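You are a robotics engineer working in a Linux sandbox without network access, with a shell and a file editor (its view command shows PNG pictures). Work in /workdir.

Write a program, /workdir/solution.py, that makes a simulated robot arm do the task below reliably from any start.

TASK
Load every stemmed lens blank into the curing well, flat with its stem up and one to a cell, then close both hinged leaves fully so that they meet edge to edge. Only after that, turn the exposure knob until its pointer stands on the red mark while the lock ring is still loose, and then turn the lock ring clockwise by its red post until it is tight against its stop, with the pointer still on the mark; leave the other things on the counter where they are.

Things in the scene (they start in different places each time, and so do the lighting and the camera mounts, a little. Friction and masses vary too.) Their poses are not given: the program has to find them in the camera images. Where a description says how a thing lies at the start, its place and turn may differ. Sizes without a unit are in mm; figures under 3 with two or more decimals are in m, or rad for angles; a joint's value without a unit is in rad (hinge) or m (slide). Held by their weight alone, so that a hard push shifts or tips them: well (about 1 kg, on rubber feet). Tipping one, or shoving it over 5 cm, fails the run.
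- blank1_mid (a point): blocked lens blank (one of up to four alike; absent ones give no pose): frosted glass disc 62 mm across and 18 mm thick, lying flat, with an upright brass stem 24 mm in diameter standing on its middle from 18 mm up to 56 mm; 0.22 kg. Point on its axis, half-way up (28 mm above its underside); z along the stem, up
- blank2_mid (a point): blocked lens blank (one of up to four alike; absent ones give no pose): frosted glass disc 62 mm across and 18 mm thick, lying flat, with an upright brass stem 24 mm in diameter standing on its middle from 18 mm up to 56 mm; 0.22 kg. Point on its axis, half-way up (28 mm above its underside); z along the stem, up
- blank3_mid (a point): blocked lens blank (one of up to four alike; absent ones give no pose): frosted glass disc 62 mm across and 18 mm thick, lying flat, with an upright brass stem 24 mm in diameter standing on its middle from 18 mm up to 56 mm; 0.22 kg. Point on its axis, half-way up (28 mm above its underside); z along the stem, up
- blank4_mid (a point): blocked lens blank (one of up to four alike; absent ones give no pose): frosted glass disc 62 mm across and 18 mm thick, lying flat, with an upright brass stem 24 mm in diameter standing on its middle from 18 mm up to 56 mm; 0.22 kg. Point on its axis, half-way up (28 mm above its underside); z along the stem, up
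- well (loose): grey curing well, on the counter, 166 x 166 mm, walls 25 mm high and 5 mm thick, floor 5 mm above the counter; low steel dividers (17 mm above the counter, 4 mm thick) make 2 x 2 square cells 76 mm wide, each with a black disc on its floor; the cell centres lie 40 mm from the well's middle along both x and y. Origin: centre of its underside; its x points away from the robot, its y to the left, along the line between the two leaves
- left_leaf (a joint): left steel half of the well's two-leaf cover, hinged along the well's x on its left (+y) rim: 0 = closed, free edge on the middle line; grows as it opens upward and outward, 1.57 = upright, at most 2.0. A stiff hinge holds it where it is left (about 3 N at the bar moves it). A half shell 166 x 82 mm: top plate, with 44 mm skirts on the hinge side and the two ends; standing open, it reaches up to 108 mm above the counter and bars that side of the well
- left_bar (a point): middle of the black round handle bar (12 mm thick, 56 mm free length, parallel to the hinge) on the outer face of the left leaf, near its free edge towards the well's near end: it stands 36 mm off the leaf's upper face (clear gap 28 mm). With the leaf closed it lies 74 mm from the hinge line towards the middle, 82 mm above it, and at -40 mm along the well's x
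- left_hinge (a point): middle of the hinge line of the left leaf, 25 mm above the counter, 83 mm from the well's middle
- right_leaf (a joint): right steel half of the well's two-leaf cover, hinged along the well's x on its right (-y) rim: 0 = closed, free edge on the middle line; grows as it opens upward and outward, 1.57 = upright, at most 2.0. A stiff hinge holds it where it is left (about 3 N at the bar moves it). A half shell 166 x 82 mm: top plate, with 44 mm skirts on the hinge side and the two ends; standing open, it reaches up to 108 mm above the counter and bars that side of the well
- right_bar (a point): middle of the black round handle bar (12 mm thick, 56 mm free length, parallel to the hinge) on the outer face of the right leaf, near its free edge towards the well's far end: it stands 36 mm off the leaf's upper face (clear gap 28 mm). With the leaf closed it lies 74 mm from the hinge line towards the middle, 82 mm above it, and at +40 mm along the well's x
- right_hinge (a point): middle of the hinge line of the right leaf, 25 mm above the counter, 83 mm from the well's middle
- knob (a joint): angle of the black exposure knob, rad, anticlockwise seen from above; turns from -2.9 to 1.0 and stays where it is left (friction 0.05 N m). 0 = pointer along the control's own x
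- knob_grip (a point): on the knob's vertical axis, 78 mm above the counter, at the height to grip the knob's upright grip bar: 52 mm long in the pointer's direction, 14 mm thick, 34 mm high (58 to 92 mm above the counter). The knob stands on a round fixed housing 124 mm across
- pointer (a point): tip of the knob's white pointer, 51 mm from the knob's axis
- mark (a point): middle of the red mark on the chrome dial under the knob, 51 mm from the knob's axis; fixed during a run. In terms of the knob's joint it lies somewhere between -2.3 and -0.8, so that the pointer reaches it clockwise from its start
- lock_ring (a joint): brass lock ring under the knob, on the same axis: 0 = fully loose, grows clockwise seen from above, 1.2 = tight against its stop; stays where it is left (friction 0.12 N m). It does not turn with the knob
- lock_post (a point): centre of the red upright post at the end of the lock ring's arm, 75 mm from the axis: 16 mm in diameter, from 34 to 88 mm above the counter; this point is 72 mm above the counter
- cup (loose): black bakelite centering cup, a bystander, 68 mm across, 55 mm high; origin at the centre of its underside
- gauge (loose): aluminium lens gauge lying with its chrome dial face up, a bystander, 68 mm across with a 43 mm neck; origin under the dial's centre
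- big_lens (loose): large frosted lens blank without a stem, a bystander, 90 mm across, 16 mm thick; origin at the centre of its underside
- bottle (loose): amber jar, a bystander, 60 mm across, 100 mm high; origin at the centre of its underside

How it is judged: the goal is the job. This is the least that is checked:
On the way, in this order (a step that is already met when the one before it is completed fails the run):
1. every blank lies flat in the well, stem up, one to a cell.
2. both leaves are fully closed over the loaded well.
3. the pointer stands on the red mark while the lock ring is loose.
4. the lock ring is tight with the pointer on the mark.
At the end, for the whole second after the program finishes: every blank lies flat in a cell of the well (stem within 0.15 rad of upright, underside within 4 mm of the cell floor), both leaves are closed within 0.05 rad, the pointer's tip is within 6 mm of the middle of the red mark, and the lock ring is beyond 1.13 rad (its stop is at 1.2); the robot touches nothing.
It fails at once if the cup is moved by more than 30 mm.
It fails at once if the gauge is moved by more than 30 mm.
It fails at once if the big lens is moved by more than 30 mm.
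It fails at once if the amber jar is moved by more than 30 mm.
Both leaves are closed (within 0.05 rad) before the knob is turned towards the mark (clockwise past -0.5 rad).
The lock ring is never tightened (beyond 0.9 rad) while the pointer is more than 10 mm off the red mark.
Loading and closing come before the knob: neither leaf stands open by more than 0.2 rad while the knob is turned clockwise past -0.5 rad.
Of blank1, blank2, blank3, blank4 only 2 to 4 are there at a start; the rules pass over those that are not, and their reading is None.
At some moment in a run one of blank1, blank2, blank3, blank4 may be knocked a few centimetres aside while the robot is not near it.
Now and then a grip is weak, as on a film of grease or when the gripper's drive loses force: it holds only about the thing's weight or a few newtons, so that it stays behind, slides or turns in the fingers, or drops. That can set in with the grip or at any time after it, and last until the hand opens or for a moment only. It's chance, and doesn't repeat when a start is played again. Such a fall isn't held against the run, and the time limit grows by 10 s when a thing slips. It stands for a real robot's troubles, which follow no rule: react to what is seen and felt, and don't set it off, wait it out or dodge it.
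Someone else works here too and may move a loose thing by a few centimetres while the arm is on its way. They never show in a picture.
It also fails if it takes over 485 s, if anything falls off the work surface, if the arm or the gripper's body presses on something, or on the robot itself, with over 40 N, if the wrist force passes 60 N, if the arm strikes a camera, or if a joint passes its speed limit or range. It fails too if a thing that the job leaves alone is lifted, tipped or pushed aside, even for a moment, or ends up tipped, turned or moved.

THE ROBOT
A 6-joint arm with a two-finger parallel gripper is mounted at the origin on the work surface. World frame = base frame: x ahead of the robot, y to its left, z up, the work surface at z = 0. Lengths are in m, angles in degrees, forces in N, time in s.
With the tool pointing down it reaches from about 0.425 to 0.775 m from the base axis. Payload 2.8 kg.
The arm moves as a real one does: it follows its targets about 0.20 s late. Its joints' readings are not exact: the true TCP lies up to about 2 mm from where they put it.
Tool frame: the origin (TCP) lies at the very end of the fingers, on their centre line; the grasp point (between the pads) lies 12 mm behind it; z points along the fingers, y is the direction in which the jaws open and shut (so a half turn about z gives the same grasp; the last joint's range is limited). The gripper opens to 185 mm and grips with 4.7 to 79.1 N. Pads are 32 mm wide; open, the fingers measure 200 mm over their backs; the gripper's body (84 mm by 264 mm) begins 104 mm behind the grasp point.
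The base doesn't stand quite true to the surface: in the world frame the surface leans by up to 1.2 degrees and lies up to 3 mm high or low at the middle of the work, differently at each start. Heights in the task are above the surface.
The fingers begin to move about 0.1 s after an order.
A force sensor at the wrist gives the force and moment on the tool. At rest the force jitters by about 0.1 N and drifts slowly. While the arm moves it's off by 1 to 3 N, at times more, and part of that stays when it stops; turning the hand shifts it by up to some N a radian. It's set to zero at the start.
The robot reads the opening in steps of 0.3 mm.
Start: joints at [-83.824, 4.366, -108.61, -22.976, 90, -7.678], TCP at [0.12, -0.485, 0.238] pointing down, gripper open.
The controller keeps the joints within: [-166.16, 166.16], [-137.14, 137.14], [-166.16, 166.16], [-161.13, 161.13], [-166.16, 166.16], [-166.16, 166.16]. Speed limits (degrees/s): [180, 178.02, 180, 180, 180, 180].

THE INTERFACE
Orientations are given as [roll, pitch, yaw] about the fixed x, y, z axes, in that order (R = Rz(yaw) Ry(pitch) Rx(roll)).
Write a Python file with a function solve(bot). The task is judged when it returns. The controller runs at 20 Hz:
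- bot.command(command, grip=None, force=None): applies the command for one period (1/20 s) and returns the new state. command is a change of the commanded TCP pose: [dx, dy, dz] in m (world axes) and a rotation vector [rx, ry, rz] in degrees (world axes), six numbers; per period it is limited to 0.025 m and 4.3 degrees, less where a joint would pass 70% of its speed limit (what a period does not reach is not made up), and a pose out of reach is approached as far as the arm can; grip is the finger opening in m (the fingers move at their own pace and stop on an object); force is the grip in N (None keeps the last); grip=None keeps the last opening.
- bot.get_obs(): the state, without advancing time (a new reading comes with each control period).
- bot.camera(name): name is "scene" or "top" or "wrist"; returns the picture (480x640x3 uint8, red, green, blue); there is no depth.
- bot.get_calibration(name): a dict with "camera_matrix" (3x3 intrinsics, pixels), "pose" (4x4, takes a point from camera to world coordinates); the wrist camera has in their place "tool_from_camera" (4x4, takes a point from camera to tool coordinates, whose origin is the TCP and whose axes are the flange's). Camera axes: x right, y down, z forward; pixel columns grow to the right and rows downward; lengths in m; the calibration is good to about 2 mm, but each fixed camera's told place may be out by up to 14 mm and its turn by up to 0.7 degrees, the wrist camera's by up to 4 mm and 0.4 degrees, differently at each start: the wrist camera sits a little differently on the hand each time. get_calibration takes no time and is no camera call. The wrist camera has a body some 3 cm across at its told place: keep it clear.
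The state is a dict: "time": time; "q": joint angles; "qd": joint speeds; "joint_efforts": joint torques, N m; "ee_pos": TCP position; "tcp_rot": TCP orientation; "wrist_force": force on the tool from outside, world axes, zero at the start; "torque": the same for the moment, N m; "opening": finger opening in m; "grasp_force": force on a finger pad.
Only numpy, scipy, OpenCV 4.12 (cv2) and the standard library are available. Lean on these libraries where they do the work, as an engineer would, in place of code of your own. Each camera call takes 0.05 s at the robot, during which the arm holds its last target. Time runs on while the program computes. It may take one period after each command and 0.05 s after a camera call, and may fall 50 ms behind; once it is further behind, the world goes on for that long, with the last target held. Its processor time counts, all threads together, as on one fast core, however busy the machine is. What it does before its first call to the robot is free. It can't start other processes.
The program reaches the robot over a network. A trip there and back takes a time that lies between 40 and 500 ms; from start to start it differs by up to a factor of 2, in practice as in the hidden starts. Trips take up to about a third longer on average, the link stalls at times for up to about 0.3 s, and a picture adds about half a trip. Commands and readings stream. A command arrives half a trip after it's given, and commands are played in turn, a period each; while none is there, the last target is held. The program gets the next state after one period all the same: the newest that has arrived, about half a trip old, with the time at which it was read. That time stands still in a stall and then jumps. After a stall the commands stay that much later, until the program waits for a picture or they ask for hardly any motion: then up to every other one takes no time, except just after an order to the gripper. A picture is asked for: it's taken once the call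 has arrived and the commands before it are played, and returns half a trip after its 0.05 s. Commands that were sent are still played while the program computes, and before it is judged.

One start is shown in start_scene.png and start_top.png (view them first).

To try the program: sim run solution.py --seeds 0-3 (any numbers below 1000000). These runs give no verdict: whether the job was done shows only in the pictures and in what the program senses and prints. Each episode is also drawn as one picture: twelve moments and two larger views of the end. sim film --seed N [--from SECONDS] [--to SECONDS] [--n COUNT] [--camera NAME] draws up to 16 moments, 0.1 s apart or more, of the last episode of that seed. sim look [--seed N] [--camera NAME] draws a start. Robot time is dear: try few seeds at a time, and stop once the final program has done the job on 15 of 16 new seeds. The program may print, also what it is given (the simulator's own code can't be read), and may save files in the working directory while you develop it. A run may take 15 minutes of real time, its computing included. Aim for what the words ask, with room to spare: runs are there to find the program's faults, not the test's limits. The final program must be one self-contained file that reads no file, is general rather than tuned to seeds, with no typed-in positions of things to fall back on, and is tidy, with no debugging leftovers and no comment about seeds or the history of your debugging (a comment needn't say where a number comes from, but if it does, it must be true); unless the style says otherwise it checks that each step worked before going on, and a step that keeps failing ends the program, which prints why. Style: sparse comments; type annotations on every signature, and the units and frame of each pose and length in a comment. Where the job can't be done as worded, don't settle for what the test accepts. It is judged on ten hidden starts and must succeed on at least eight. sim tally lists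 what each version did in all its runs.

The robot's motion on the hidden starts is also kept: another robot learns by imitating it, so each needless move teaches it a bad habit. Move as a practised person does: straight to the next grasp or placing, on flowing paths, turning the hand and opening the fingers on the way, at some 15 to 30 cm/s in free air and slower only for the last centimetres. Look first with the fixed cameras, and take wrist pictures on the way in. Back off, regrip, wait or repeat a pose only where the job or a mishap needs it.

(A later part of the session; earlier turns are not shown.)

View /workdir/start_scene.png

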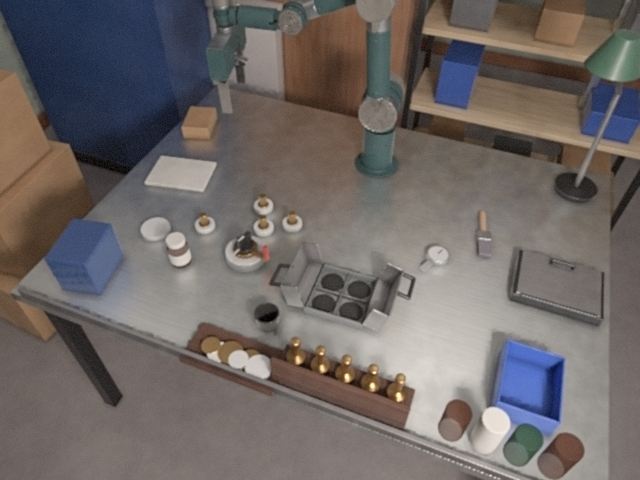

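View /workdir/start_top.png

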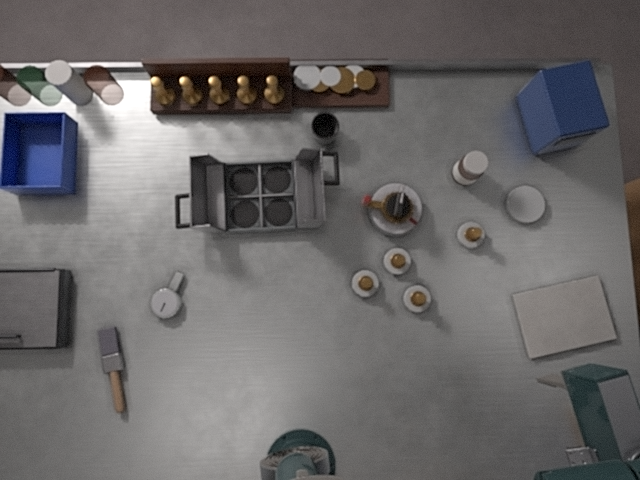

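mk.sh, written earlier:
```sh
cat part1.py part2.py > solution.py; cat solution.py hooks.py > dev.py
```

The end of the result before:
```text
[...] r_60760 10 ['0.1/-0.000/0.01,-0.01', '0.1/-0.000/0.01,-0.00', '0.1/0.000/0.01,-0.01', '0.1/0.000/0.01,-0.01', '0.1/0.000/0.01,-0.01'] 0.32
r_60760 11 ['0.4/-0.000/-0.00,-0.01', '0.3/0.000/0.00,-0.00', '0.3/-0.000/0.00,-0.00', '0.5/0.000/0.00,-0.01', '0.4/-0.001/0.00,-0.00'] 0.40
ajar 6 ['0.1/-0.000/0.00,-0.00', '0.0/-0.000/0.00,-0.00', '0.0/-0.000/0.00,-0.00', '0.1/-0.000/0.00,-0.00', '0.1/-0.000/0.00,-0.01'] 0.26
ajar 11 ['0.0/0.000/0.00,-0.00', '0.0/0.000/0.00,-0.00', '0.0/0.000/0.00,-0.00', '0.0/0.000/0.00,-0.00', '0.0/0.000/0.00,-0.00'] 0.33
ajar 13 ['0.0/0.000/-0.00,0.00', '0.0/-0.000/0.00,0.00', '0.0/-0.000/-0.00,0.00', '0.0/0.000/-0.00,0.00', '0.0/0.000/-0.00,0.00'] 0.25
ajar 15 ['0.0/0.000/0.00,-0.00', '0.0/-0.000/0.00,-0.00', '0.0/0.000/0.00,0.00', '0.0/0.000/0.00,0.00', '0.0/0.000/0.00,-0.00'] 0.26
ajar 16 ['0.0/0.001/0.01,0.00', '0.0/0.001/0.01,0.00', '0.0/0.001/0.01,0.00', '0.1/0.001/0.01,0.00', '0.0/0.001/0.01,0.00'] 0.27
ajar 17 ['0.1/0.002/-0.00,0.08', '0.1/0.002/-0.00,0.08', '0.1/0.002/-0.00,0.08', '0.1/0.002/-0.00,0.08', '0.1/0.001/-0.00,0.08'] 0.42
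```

```bash
cd /workdir; sim run dev.py --seeds 100-107 | grep -v drawn | tee last.txt; python3 end.py $(grep -o 'data/r_.*pkl' last.txt); python3 -c "
import cv2;i=cv2.imread('m.png');cv2.imwrite('m.png',cv2.resize(i,None,fx=.62,fy=.62,interpolation=cv2.INTER_AREA))"
```

```text
seed 100: ran (51.77 s, 1.02 s of it while the program computed)
  peaks (forces smoothed over 0.04 s; joint_speed as a share of its limit): {'wrist_N': 17.27, 'joint_speed': 0.42}; upsets: ['blank4 knocked at 13.3 s']
  printed:
    done: 2 blanks loaded, leaves closed, pointer on the mark, ring tight
    data/r_64652.pkl
seed 101: ran (72.82 s, 1.06 s of it while the program computed)
  peaks (forces smoothed over 0.04 s; joint_speed as a share of its limit): {'wrist_N': 17.11, 'joint_speed': 0.44}; upsets: ['blank1 knocked at 30.4 s']
  printed:
    done: 4 blanks loaded, leaves closed, pointer on the mark, ring tight
    data/r_32862.pkl
seed 102: ran (73.68 s, 1.09 s of it while the program computed)
  peaks (forces smoothed over 0.04 s; joint_speed as a share of its limit): {'wrist_N': 18.42, 'joint_speed': 0.42}; upsets: ['blank1 was moved 26 mm at 3.2 s', 'blank3 knocked at 13.7 s']
  printed:
    done: 4 blanks loaded, leaves closed, pointer on the mark, ring tight
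    data/r_73327.pkl
seed 103: ran (60.8 s, 0.98 s of it while the program computed)
  peaks (forces smoothed over 0.04 s; joint_speed as a share of its limit): {'wrist_N': 16.11, 'joint_speed': 0.42}; upsets: ['blank1 was moved 18 mm at 3.3 s', 'blank2 knocked at 23.4 s']
  printed:
    done: 3 blanks loaded, leaves closed, pointer on the mark, ring tight
    data/r_26573.pkl
seed 104: ran (59.75 s, 0.92 s of it while the program computed)
  peaks (forces smoothed over 0.04 s; joint_speed as a share of its limit): {'wrist_N': 17.02, 'joint_speed': 0.43}; upsets: ['blank2 knocked at 38.0 s']
  printed:
    done: 3 blanks loaded, leaves closed, pointer on the mark, ring tight
    data/r_82080.pkl
seed 105: ran (50.0 s, 0.92 s of it while the program computed)
  peaks (forces smoothed over 0.04 s; joint_speed as a share of its limit): {'wrist_N': 18.09, 'joint_speed': 0.42}; upsets: ['well was moved 29 mm at 8.4 s', 'blank2 knocked at 29.1 s']
  printed:
    done: 2 blanks loaded, leaves closed, pointer on the mark, ring tight
    data/r_62189.pkl
seed 106: ran (71.88 s, 1.08 s of it while the program computed)
  peaks (forces smoothed over 0.04 s; joint_speed as a share of its limit): {'wrist_N': 17.43, 'joint_speed': 0.44}; upsets: ['blank2 knocked at 49.6 s']
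  printed:
    done: 4 blanks loaded, leaves closed, pointer on the mark, ring tight
    data/r_58807.pkl
seed 107: ran (76.8 s, 1.12 s of it while the program computed)
  peaks (forces smoothed over 0.04 s; joint_speed as a share of its limit): {'wrist_N': 16.74, 'joint_speed': 0.42}; upsets: ['blank2 knocked at 60.6 s']
  printed:
    a blank slipped out of the fingers
    a blank slipped out of the fingers
    done: 3 blanks loaded, leaves closed, pointer on the mark, ring tight
    data/r_41797.pkl
8 run
```

```bash
cd /workdir; cp m.png m3.png; python3 show.py data/r_41797.pkl | head -40
```

View /workdir/m3.png

View /workdir/m.png

View /workdir/m2.png

```text
#0 wrist __init__ t=0.49 [ 0.1197 -0.485   0.2377] yaw -76.1 open 0.1847 qd 0.1 [-0.   0.  -0.1]
       calibrate_wrist [-0.0002  0.0013  0.0006 -0.006 ] 1.00
#1 top __init__ t=1.34 [ 0.1197 -0.485   0.2377] yaw -76.1 open 0.1847 qd 0.2 [-0.  -0.  -0.1]
#2 wrist hover t=4.78 [ 0.3293 -0.3276  0.1359] yaw 4.9 open 0.0440 qd 0.2 [0.5 2.7 0.1]
       fit_blank [ 0.3493 -0.3136 -0.0033 -0.0006  0.0016] 0.77
#3 wrist load_blank t=10.38 [0.461  0.2133 0.1647] yaw 4.9 open 0.0237 qd 0.1 [ 0.5  2.7 -2.8]
       held_blank [-0.0012 -0.0314] 0.79
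       fitted [ 0.507   0.1946 -0.0027  0.0851  1.7415  1.6604 -0.0058  0.0029] 0.85
       fitted [ 0.507   0.1946 -0.0028  0.0852  1.7402  1.6642 -0.0091  0.0028] 0.84
#4 wrist hover t=15.87 [ 0.3685 -0.2659  0.1325] yaw 4.9 open 0.0440 qd 0.3 [ 0.8  2.7 -0. ]
       fit_blank [ 0.3892 -0.2534 -0.0024 -0.0007  0.0019] 0.75
#5 wrist load_blank t=21.15 [0.5502 0.1578 0.1629] yaw 4.9 open 0.0237 qd 0.2 [ 0.6  2.6 -1.9]
       held_blank [ 0.0013 -0.0209] 0.76
       fitted [ 0.5069  0.1943 -0.0039  0.0875  1.7584  1.6686 -0.0043 -0.0011] 0.78
       fitted [ 0.5069  0.1943 -0.0039  0.0878  1.7556  1.6714 -0.0063 -0.0006] 0.76
#6 wrist hover t=27.08 [ 0.3947 -0.4729  0.133 ] yaw 5.1 open 0.0440 qd 0.3 [0.7 2.8 0.2]
       fit_blank [ 0.4146 -0.4627 -0.0029 -0.0003  0.0021] 0.79
#7 wrist hover t=31.86 [ 0.3924 -0.4616  0.1327] yaw 5.1 open 0.0440 qd 0.2 [0.6 2.6 0.1]
       fit_blank [ 0.4122 -0.459  -0.003  -0.0006  0.0021] 0.77
#8 wrist hover t=38.08 [ 0.4121 -0.254   0.1321] yaw 5.1 open 0.0440 qd 0.2 [ 0.6  2.7 -0. ]
       fit_blank [ 0.4548 -0.1953 -0.0031  0.0018  0.0012] 0.79
#9 wrist load_blank t=43.19 [0.4704 0.1505 0.1619] yaw 5.0 open 0.0237 qd 0.1 [ 0.7  2.6 -2. ]
       held_blank [ 0.0001 -0.0377] 0.73
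       fitted [ 0.5068  0.1945 -0.0025  0.0847  1.7463  1.6637 -0.0016  0.0019] 0.76
       fitted [ 0.5068  0.1945 -0.0024  0.0846  1.745   1.6646 -0.0022  0.003 ] 0.75
#10 wrist hover t=47.28 [0.5161 0.0851 0.1324] yaw 4.9 open 0.0440 qd 0.1 [0.6 2.6 0.1]
       fitted [ 0.5069  0.1933 -0.0029  0.0851  1.7756  1.6655 -0.0007 -0.0023] 0.75
       fitted [ 0.5069  0.1934 -0.003   0.0848  1.7803  1.6674 -0.0009 -0.0018] 0.77
       fitted [ 0.5069  0.1934 -0.003   0.0847  1.7808  1.6675 -0.0009 -0.0018] 0.77
       fit_blank [ 0.4708  0.151   0.0025  0.0003 -0.0013] 0.84
       fit_blank [0.5509 0.1582 0.002  0.0015 0.0011] 0.78
       fit_blank [ 0.4647  0.2305  0.0028 -0.0026 -0.    ] 0.76
#11 wrist hover t=53.69 [0.4378 0.2979 0.1319] yaw 4.8 open 0.0399 qd 0.2 [ 0.8  2.7 -0. ]
       fitted [ 0.5064  0.1953 -0.0035  0.0834  1.746  -0.0001 -0.0008 -0.0026] 0.69
       fitted [ 0.5064  0.1952 -0.0038  0.0829  1.7483  0.0009 -0.001  -0.0024] 0.70
       fitted [ 0.5065  0.1952 -0.0038  0.0829  1.7483  0.0011 -0.001  -0.0024] 0.69
       fitted [ 0.5064  0.1951 -0.0039  0.0828  1.7488  0.001  -0.001  -0.0024] 0.70
#12 wrist leaves_meet t=58.88 [0.4664 0.1926 0.0781] yaw 4.7 open 0.0399 qd 0.1 [0.8 2.9 0.1]
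       fitted [ 0.5057  0.194  -0.0047  0.0757  0.0049 -0.0101 -0.0049 -0.0024] 0.65
#13 wrist hover t=63.14 [ 0.5041 -0.387   0.1326] yaw 44.9 open 0.0399 qd 0.1 [-0.6  3.7 -0.1]
```

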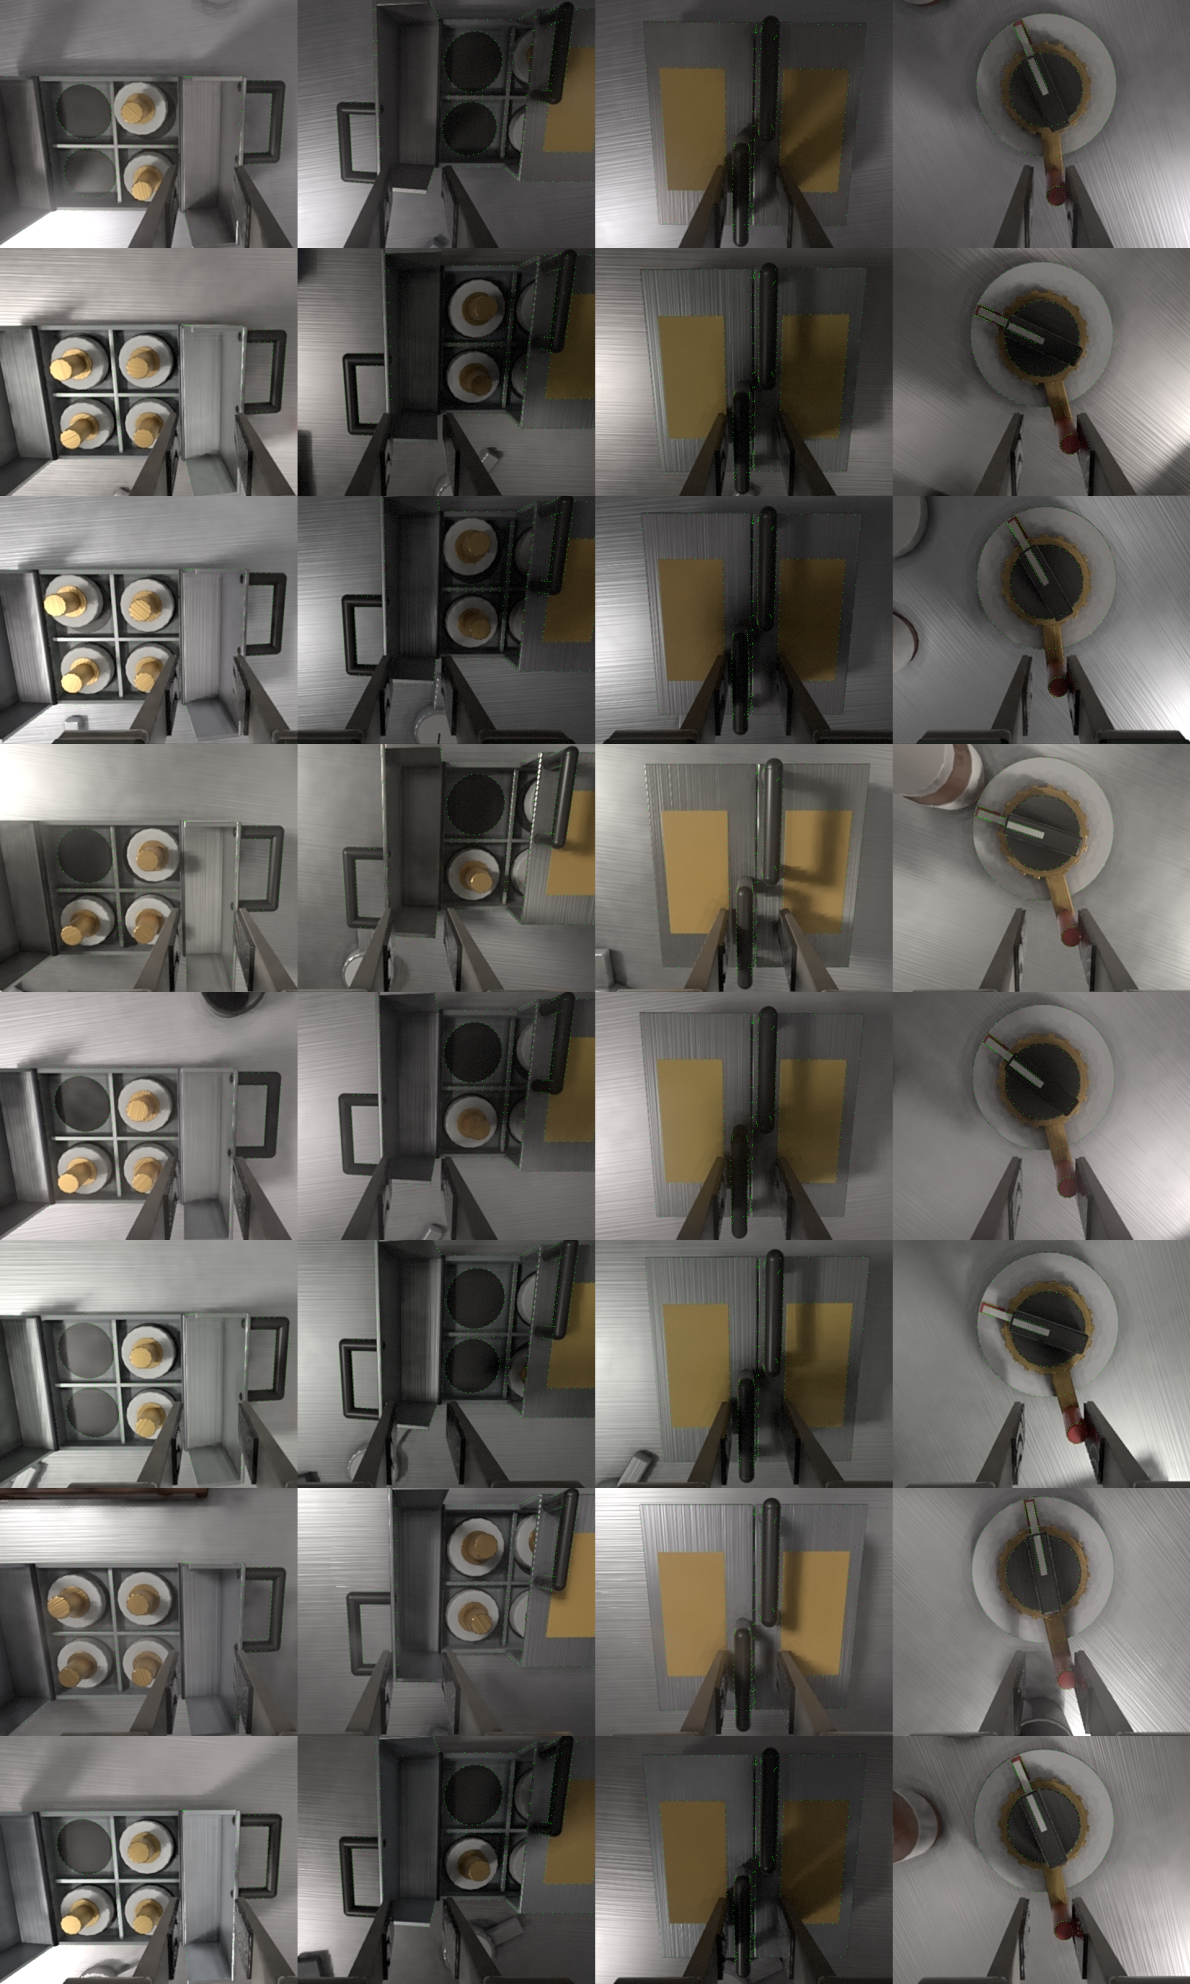

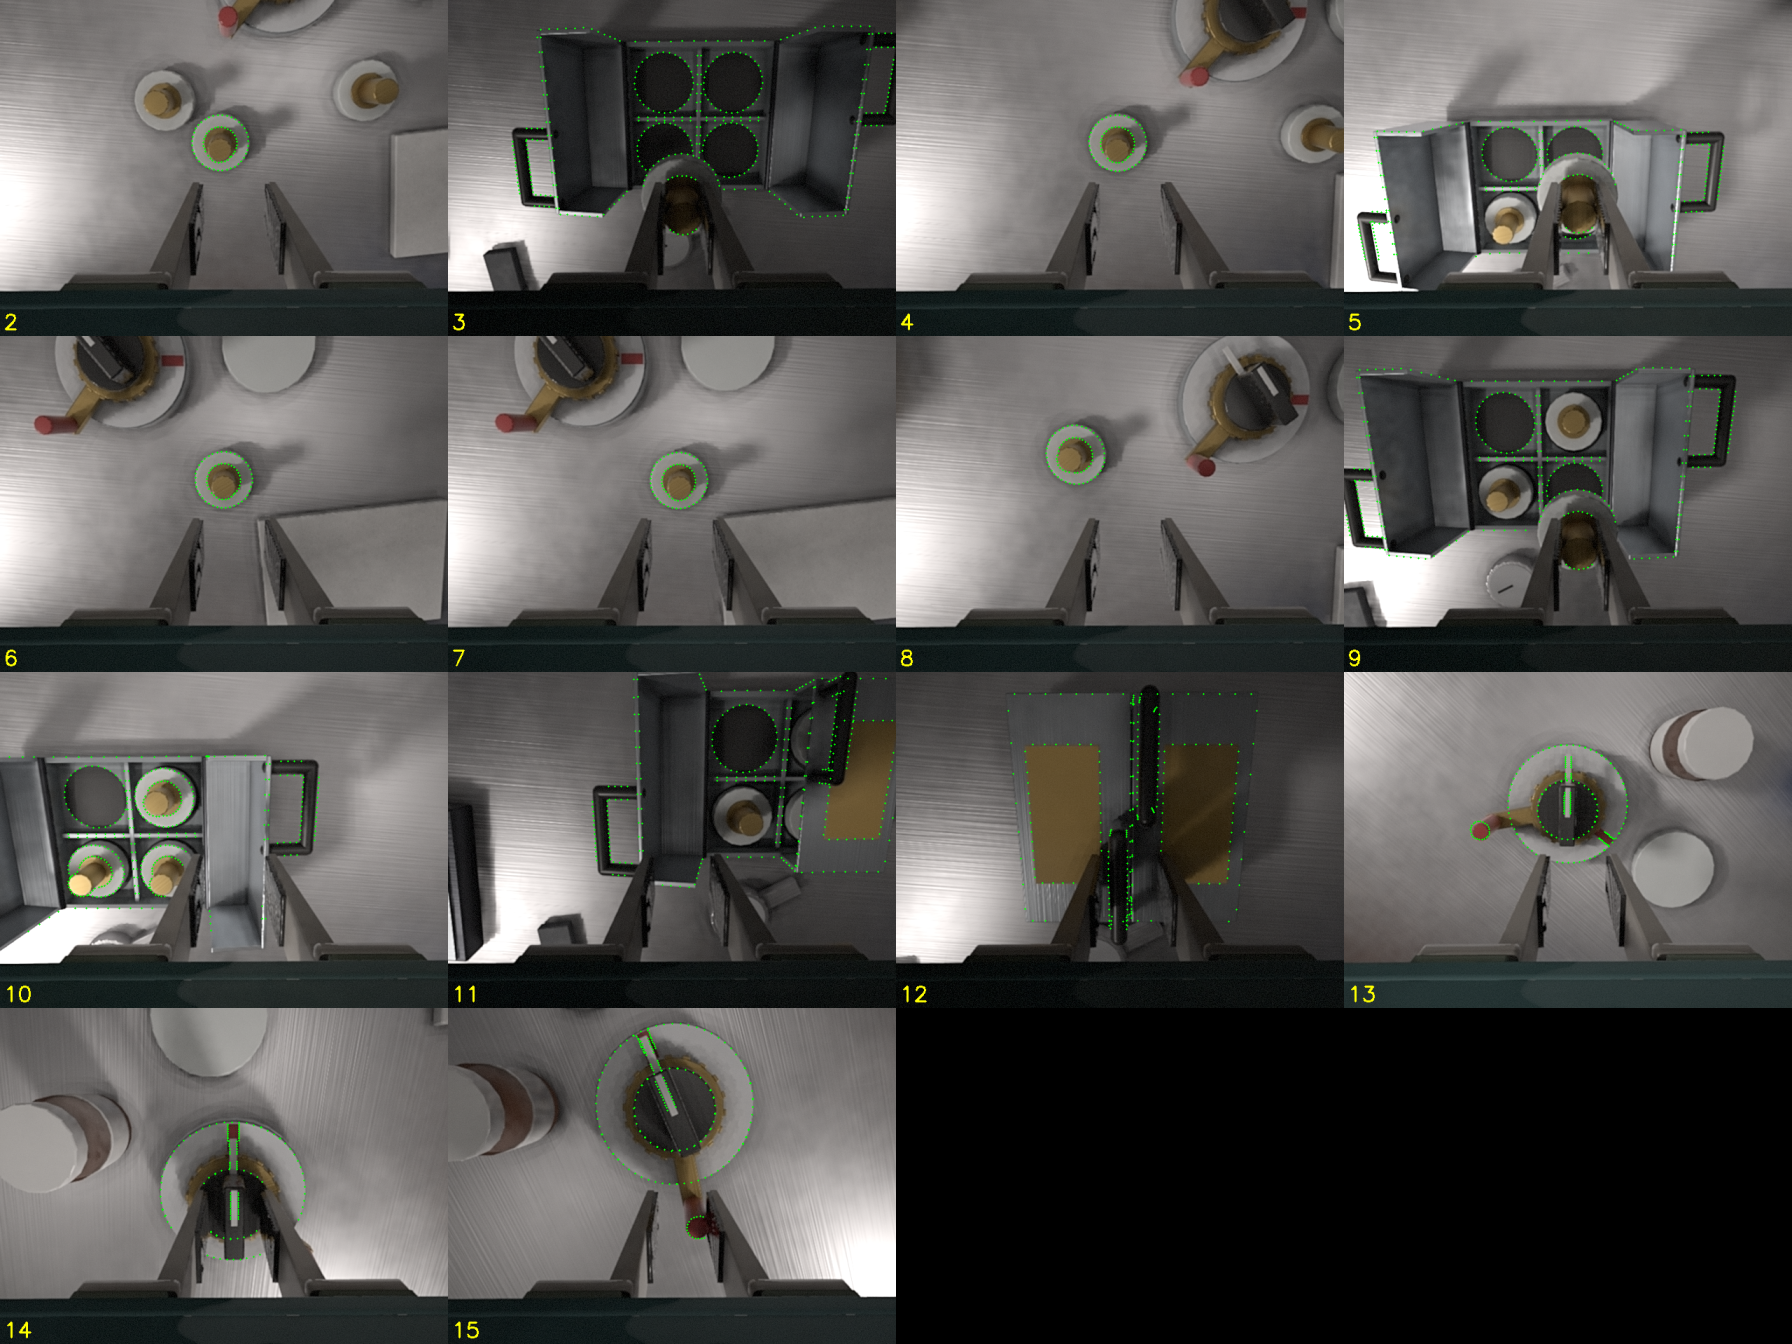

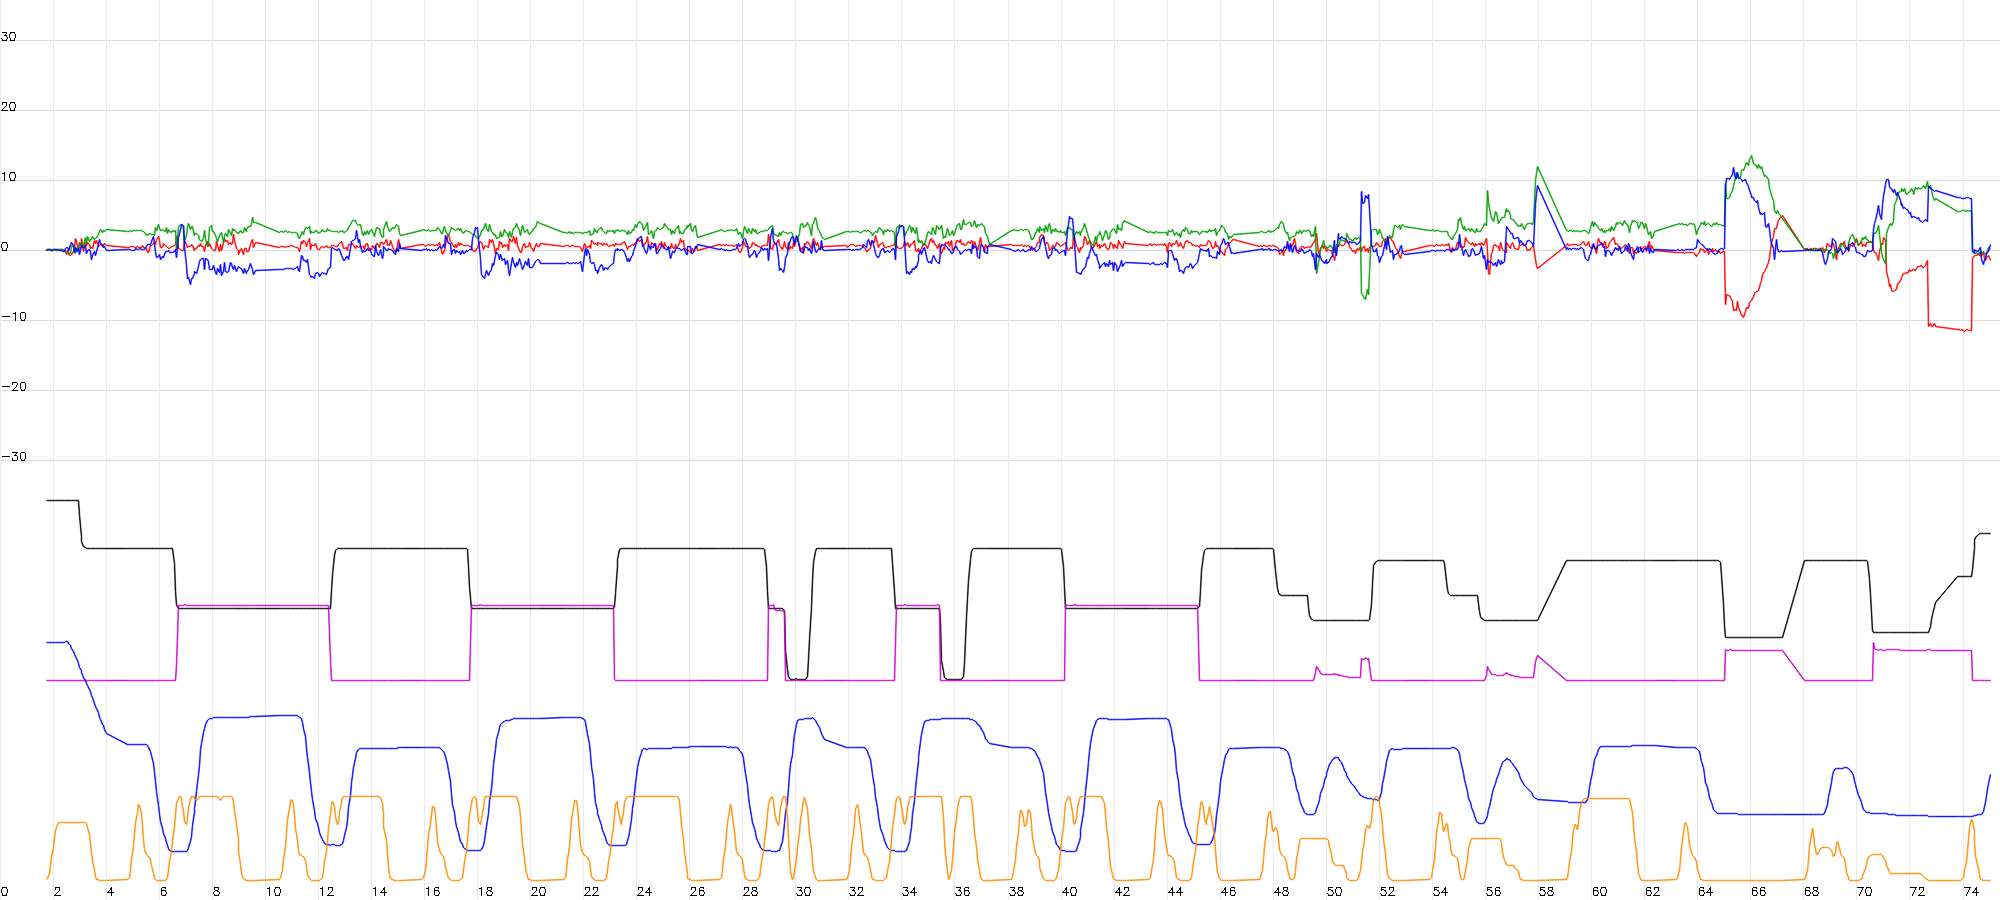

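```bash
cd /workdir; cp data/r_49834.pkl data/lying.pkl; cp solution.py sol_v1.py; python3 - <<'E'
from ed import F
f=F('part1.py')
f.rep('''def blank_pose(''','''def toppled_edges(view: View, pose: Array) -> Array:
    """The outline, in its own frame, of a blank that lies on its side with this world pose."""
    eye = apply(np.linalg.inv(pose), view.eye)

    def rim(height: float, radius: float, faces_eye: bool, channel: int, polarity: int) -> Array:
        edges = circle(height * UP, radius, channel, polarity * int(np.sign(eye[2] - height)))
        return edges[(edges[:, :2] @ eye[:2] < 0) == faces_eye]

    stem = np.vstack([rod(0.032 * UP, STEM_H * UP, STEM_R, eye, BRASS, 1, 10),
                      rim(STEM_H, STEM_R, eye[2] > STEM_H, BRASS, 1)])
    return np.vstack([stem[~view.behind(cylinder_points(pose, DISC_R, 0, DISC_H), apply(pose, stem[:, :3]))],
                      rim(0, DISC_R, eye[2] < 0, GREY, 0), rim(DISC_H, DISC_R, eye[2] > DISC_H, GREY, 0),
                      rod(0 * UP, DISC_H * UP, DISC_R, eye, GREY, 0, 5)])


def blank_pose(''')
f.between("def fit_blank","class Well:",'''def tilt_of(blank: Array) -> float:
    return float(np.arccos(np.clip(blank[2, 2], -1, 1)))


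def fit_blank(view: View, spot: Array, height: float, doubt: float, tilt: float = 0.0, towards: float = 0.0,
              tilt_doubt: float = 0.005) -> Fit:
    """Fit the blank whose brass was seen at a world spot (m); values as for blank_pose.

    Its lowest point is at world z = height give or take doubt (m), its stem tilted towards a world heading.
    """
    lean = tilt * heading(towards + np.pi / 2)[:2]
    axis = rot(*lean)[:, 2]
    along, outline = (0.035, blank_edges) if tilt < TOPPLED else (0.047, toppled_edges)
    middle = view.at_height(view.project(spot), height + disc_height(tilt) + (along - DISC_H / 2) * axis[2])
    guess = np.array([*(middle - along * axis), *lean])
    shifts = grid(0.01, 0.01, 0.002)
    guess[:3] += shifts[view.match(placed(blank_pose(guess), outline(view, blank_pose(guess))), shifts).argmax()]
    edges = outline(view, blank_pose(guess))

    def model(values: Array) -> Array:
        return placed(blank_pose(values), edges)

    return view.fit(model, guess, (0.01, 0.01, doubt, tilt_doubt, tilt_doubt))


def disc_height(tilt: float) -> float:
    """Height (m) of the middle of a tilted blank's disc above the blank's lowest point."""
    sine, cosine = np.sin(tilt), np.cos(tilt)
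    return max(DISC_R * sine + DISC_H / 2 * abs(cosine), STEM_R * sine - (STEM_H - DISC_H / 2) * cosine)


def held_blank(view: View, tool: Array, depth: float) -> Array:
    """World pose of the held blank, gripped with its underside depth (m) beyond the TCP; it may have slid or turned."""
    def pose(slide: float, turn: float) -> Array:
        return tool @ frame((slide - PAD) * UP, rot(y=turn)) @ frame((depth + PAD) * UP, rot(x=np.pi))

    def model(values: Numbers) -> Array:
        return placed(pose(*values), edges)

    def score(values: Numbers) -> float:
        return view.match(model(values))[0] - 3 * values[0] - 0.3 * abs(values[1])

    edges = blank_edges(view, pose(0, 0))
    edges = np.vstack([edges[edges[:, 6] == BRASS], circle((0, 0, 0.002), DISC_R, GREY, 0, 40)[np.r_[-9:10]]])
    start = max(product(np.arange(0, 0.025, 0.003), np.arange(-0.3, 0.31, 0.05)), key=score)
    slide, turn = view.fit(model, start, (0.002, 0.02), (3, 2)).values
    return pose(slide if slide > 0.003 else 0.0, turn if abs(turn) > 0.1 else 0.0)


''')
f.rep("standing_blank(view, spot, 0.0, 0.002)","fit_blank(view, spot, 0.0, 0.002)")
f.rep("from operator","from itertools import product\nfrom operator")
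f.rep("STEM_R, STEM_H = 0.012, 0.056\n","STEM_R, STEM_H = 0.012, 0.056\nTOPPLED = 0.9  # rad of tilt beyond which a blank no longer falls back on its underside\n")
f.rep("LEAN = 0.008","PAD = 0.012  # m from the TCP back to the grasp point\nLEAN = 0.008")
f.s+='''

def find_clearing(view: View) -> Array:
    """The world point (m) well within reach that is farthest from anything in a picture of the whole counter."""
    busy = np.linalg.norm(view.directions[GREY], axis=2) > 0.7
    room = cv2.distanceTransform(np.uint8(~busy), cv2.DIST_L2, 3)
    points = workspace(0.01)
    points = points[np.hypot(points[:, 0], points[:, 1]) < 0.6]
    return points[room[view.indices(view.project(points))].argmax()]
'''
f.save()
f=F('part2.py')
f.rep("        self.count = len","        self.clearing = find_clearing(view)\n        self.count = len")
f.between("        fit = standing_blank(view, spot, height, self","    def nearest_blank",'''        fit = fit_blank(view, spot, height, self.counter.doubt(spot))
        if fit.support > 0.6:
            return blank_pose(fit.values)
        leans = [(0.0, 0.0), *product([0.3], np.arange(0, 6.2, 1.05)), *product([1.7, 2.1], np.arange(0, 6.2, 0.35))]
        fit = max((fit_blank(view, spot, height + 0.003, 0.004, *lean, 0.2) for lean in leans),
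                  key=attrgetter("support"))
        return blank_pose(fit.values) if fit.support > 0.5 else None

''')
f.between("        if blank[2, 2] > np.cos(0.03)","        if not self.descend(grasp, blank",'''        tilt = tilt_of(blank)
        if tilt > TOPPLED:
            return self.stand_up(blank)
        if tilt < 0.03 and not self.well.covers(blank[:3, 3]):
            self.counter.add(blank[:3, 3], 0.003)
        depth = STEM_GRASP_H + 0.02 * np.sin(tilt)
        grasp = hand_pose(apply(blank, (depth + PAD) * UP) - PAD * UP, self.well.yaw)
''')
f.between("        self.set_down(view, cell","        view.hide(cylinder_points(held",'''        self.set_down(view, cell, depth)

    def set_down(self, view: View, cell: int, depth: float) -> None:
        """Put the held blank, gripped with its underside depth (m) beyond the TCP, into a cell."""
        tool = self.arm.tool()
        held = held_blank(view, tool, depth)
''')
f.rep("reach + 0.001 * UP,","reach + (0.001 + DISC_R * np.sin(tilt_of(held))) * UP,")
f.rep("    def next_cell",'''    def stand_up(self, blank: Array) -> None:
        """Take a toppled blank by its disc to the clearing or, if it lies there, turn it onto its underside."""
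        print("a blank lies on its side")
        middle, towards = apply(blank, DISC_H / 2 * UP), np.arctan2(blank[1, 2], blank[0, 2])
        sense = 1 if abs(wrap(towards - self.arm.target[3])) < np.pi / 2 else -1
        yaw = wrap(towards if sense > 0 else towards + np.pi)
        across = np.arctan2(self.clearing[1], self.clearing[0]) + np.array([-0.5, 0.5]) * np.pi
        final_yaw = across[np.abs(across - yaw).argmin()]
        pitch = STAND_UP_PITCH * sense if gap(middle, self.clearing) < 0.05 and abs(final_yaw - yaw) < 0.6 else 0.0

        def on_disc(point: Array, yaw: float, pitch: float) -> Array:
            return hand_pose(point + hand_turn(hand_pose(point, yaw, pitch)).apply(0.006 * UP), yaw, pitch)

        grasp = on_disc(middle, yaw, pitch)
        height = self.counter.height(self.clearing) + disc_height(tilt_of(blank) - 2 * abs(pitch)) + 0.003
        goal = on_disc(np.array([*self.clearing[:2], height]), final_yaw, -pitch)
        self.arm.grip(DISC_OPENING, STEM_FORCE)
        if self.descend(grasp, self.arm.target[2], 0.04):
            self.arm.hold(0.1)
            self.arm.grip(2 * DISC_R - 0.01, 2 * STEM_FORCE, 0.35)
            level = self.counter.height(goal) + (0.08 if pitch else CARRY_H)
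            self.arm.move([Stop(at_z(grasp, level)), Stop(at_z(goal, level)), Stop(at_z(goal, goal[2] + 0.02)),
                           Stop(goal, NEAR_SPEED)])
            self.arm.hold(0.2)
            self.arm.grip(DISC_OPENING, STEM_FORCE, 0.4)
        self.loose.append(self.arm.target[:3])
        self.arm.move([Stop(at_z(self.arm.target, self.counter.height(self.arm.target) + HOVER_H))])

    def next_cell''')
f.rep("STEM_FORCE = 15.0","DISC_OPENING = 0.074  # m\nSTAND_UP_PITCH = 0.7  # rad, either side of vertical\nSTEM_FORCE = 15.0")
f.save()
E
sh mk.sh; cat > t11.py <<'E'
from t7 import *
import time
R=pickle.load(open('data/lying.pkl','rb'));outs=[]
for i in (3,4,5):
    v,a=mkview(R,i);j=Job.__new__(Job);j.counter=Counter();j.counter.add(np.array([.52,.29,-.0035]),.001);j.well=Well([f for f in R['fits'] if f[0]==4 and f[1]=='fitted'][-1][2])
    im=cv2.resize(R['shots'][i][1][...,::-1],None,fx=3,fy=3)
    for s in v.brass_spots():
        t=time.time();b=j.blank_at(v,s);print(i,s,None if b is None else (apply(b,.009*UP),tilt_of(b),np.arctan2(b[1,2],b[0,2])),time.time()-t)
        if b is not None:
            for u in v.project(placed(b,toppled_edges(v,b))[:,:3]): cv2.circle(im,tuple((u*3+1.5).astype(int).tolist()),2,(0,255,0),-1)
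    outs.append(im[250:900,850:1500])
cv2.imwrite('m.png',np.hstack(outs))
K=R['cal']['top']['camera_matrix'];T=R['cal']['top']['pose'];outs=[]
for s in range(42):
    im=cv2.imread(f'tops/{s}.png');v=View(im[...,::-1],K,T);p=find_clearing(v);print(p[:2],len(find_loose_blanks(v,find_control(v,Counter()))),end=';')
    cv2.circle(im,tuple(v.project(p).astype(int).tolist()),55,(0,255,0),2);outs.append(im[60::2,::2])
cv2.imwrite('m2.png',np.vstack([np.hstack(outs[i*6:i*6+6]) for i in range(4)]))
E
python3 t11.py
```

View /workdir/m.png

View /workdir/m2.png

```text
3 [0.5523 0.2609 0.035 ] (array([0.5636, 0.2923, 0.041 ]), 2.117967066967638, np.float64(-2.0283376093003094)) 0.5504682064056396
4 [0.5495 0.2624 0.035 ] (array([0.5534, 0.2967, 0.035 ]), 1.9858387470869514, np.float64(-1.7904830986274674)) 0.5661041736602783
5 [0.5465 0.2623 0.035 ] (array([0.5537, 0.2977, 0.0349]), 2.0767632632777238, np.float64(-1.7442046028778464)) 0.5473835468292236
[ 0.37 -0.14] 3;[ 0.28 -0.32] 2;[ 0.28 -0.37] 3;[ 0.38 -0.12] 2;[ 0.4  -0.03] 4;[ 0.28 -0.35] 4;[ 0.28 -0.28] 2;[ 0.28 -0.33] 3;[ 0.38 -0.12] 2;[ 0.28 -0.28] 4;[ 0.34 -0.21] 2;[ 0.28 -0.37] 2;[0.39 0.07] 4;[ 0.28 -0.3 ] 4;[ 0.4  -0.02] 4;[ 0.28 -0.31] 4;[ 0.28 -0.35] 4;[ 0.28 -0.4 ] 4;[ 0.28 -0.39] 4;[0.45 0.39] 2;[ 0.42 -0.16] 3;[ 0.28 -0.34] 2;[ 0.28 -0.44] 4;[ 0.28 -0.31] 3;[ 0.49 -0.34] 3;[ 0.28 -0.32] 4;[ 0.28 -0.38] 4;[ 0.4  -0.06] 3;[0.39 0.1 ] 4;[ 0.29 -0.27] 3;[ 0.28 -0.39] 4;[ 0.34 -0.21] 4;[ 0.28 -0.28] 2;[0.4  0.04] 4;[ 0.36 -0.18] 4;[ 0.28 -0.4 ] 4;[ 0.4  -0.04] 2;[ 0.3  -0.26] 4;[ 0.4  -0.09] 3;[ 0.36 -0.17] 3;[0.4  0.03] 4;[ 0.28 -0.33] 2;
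```

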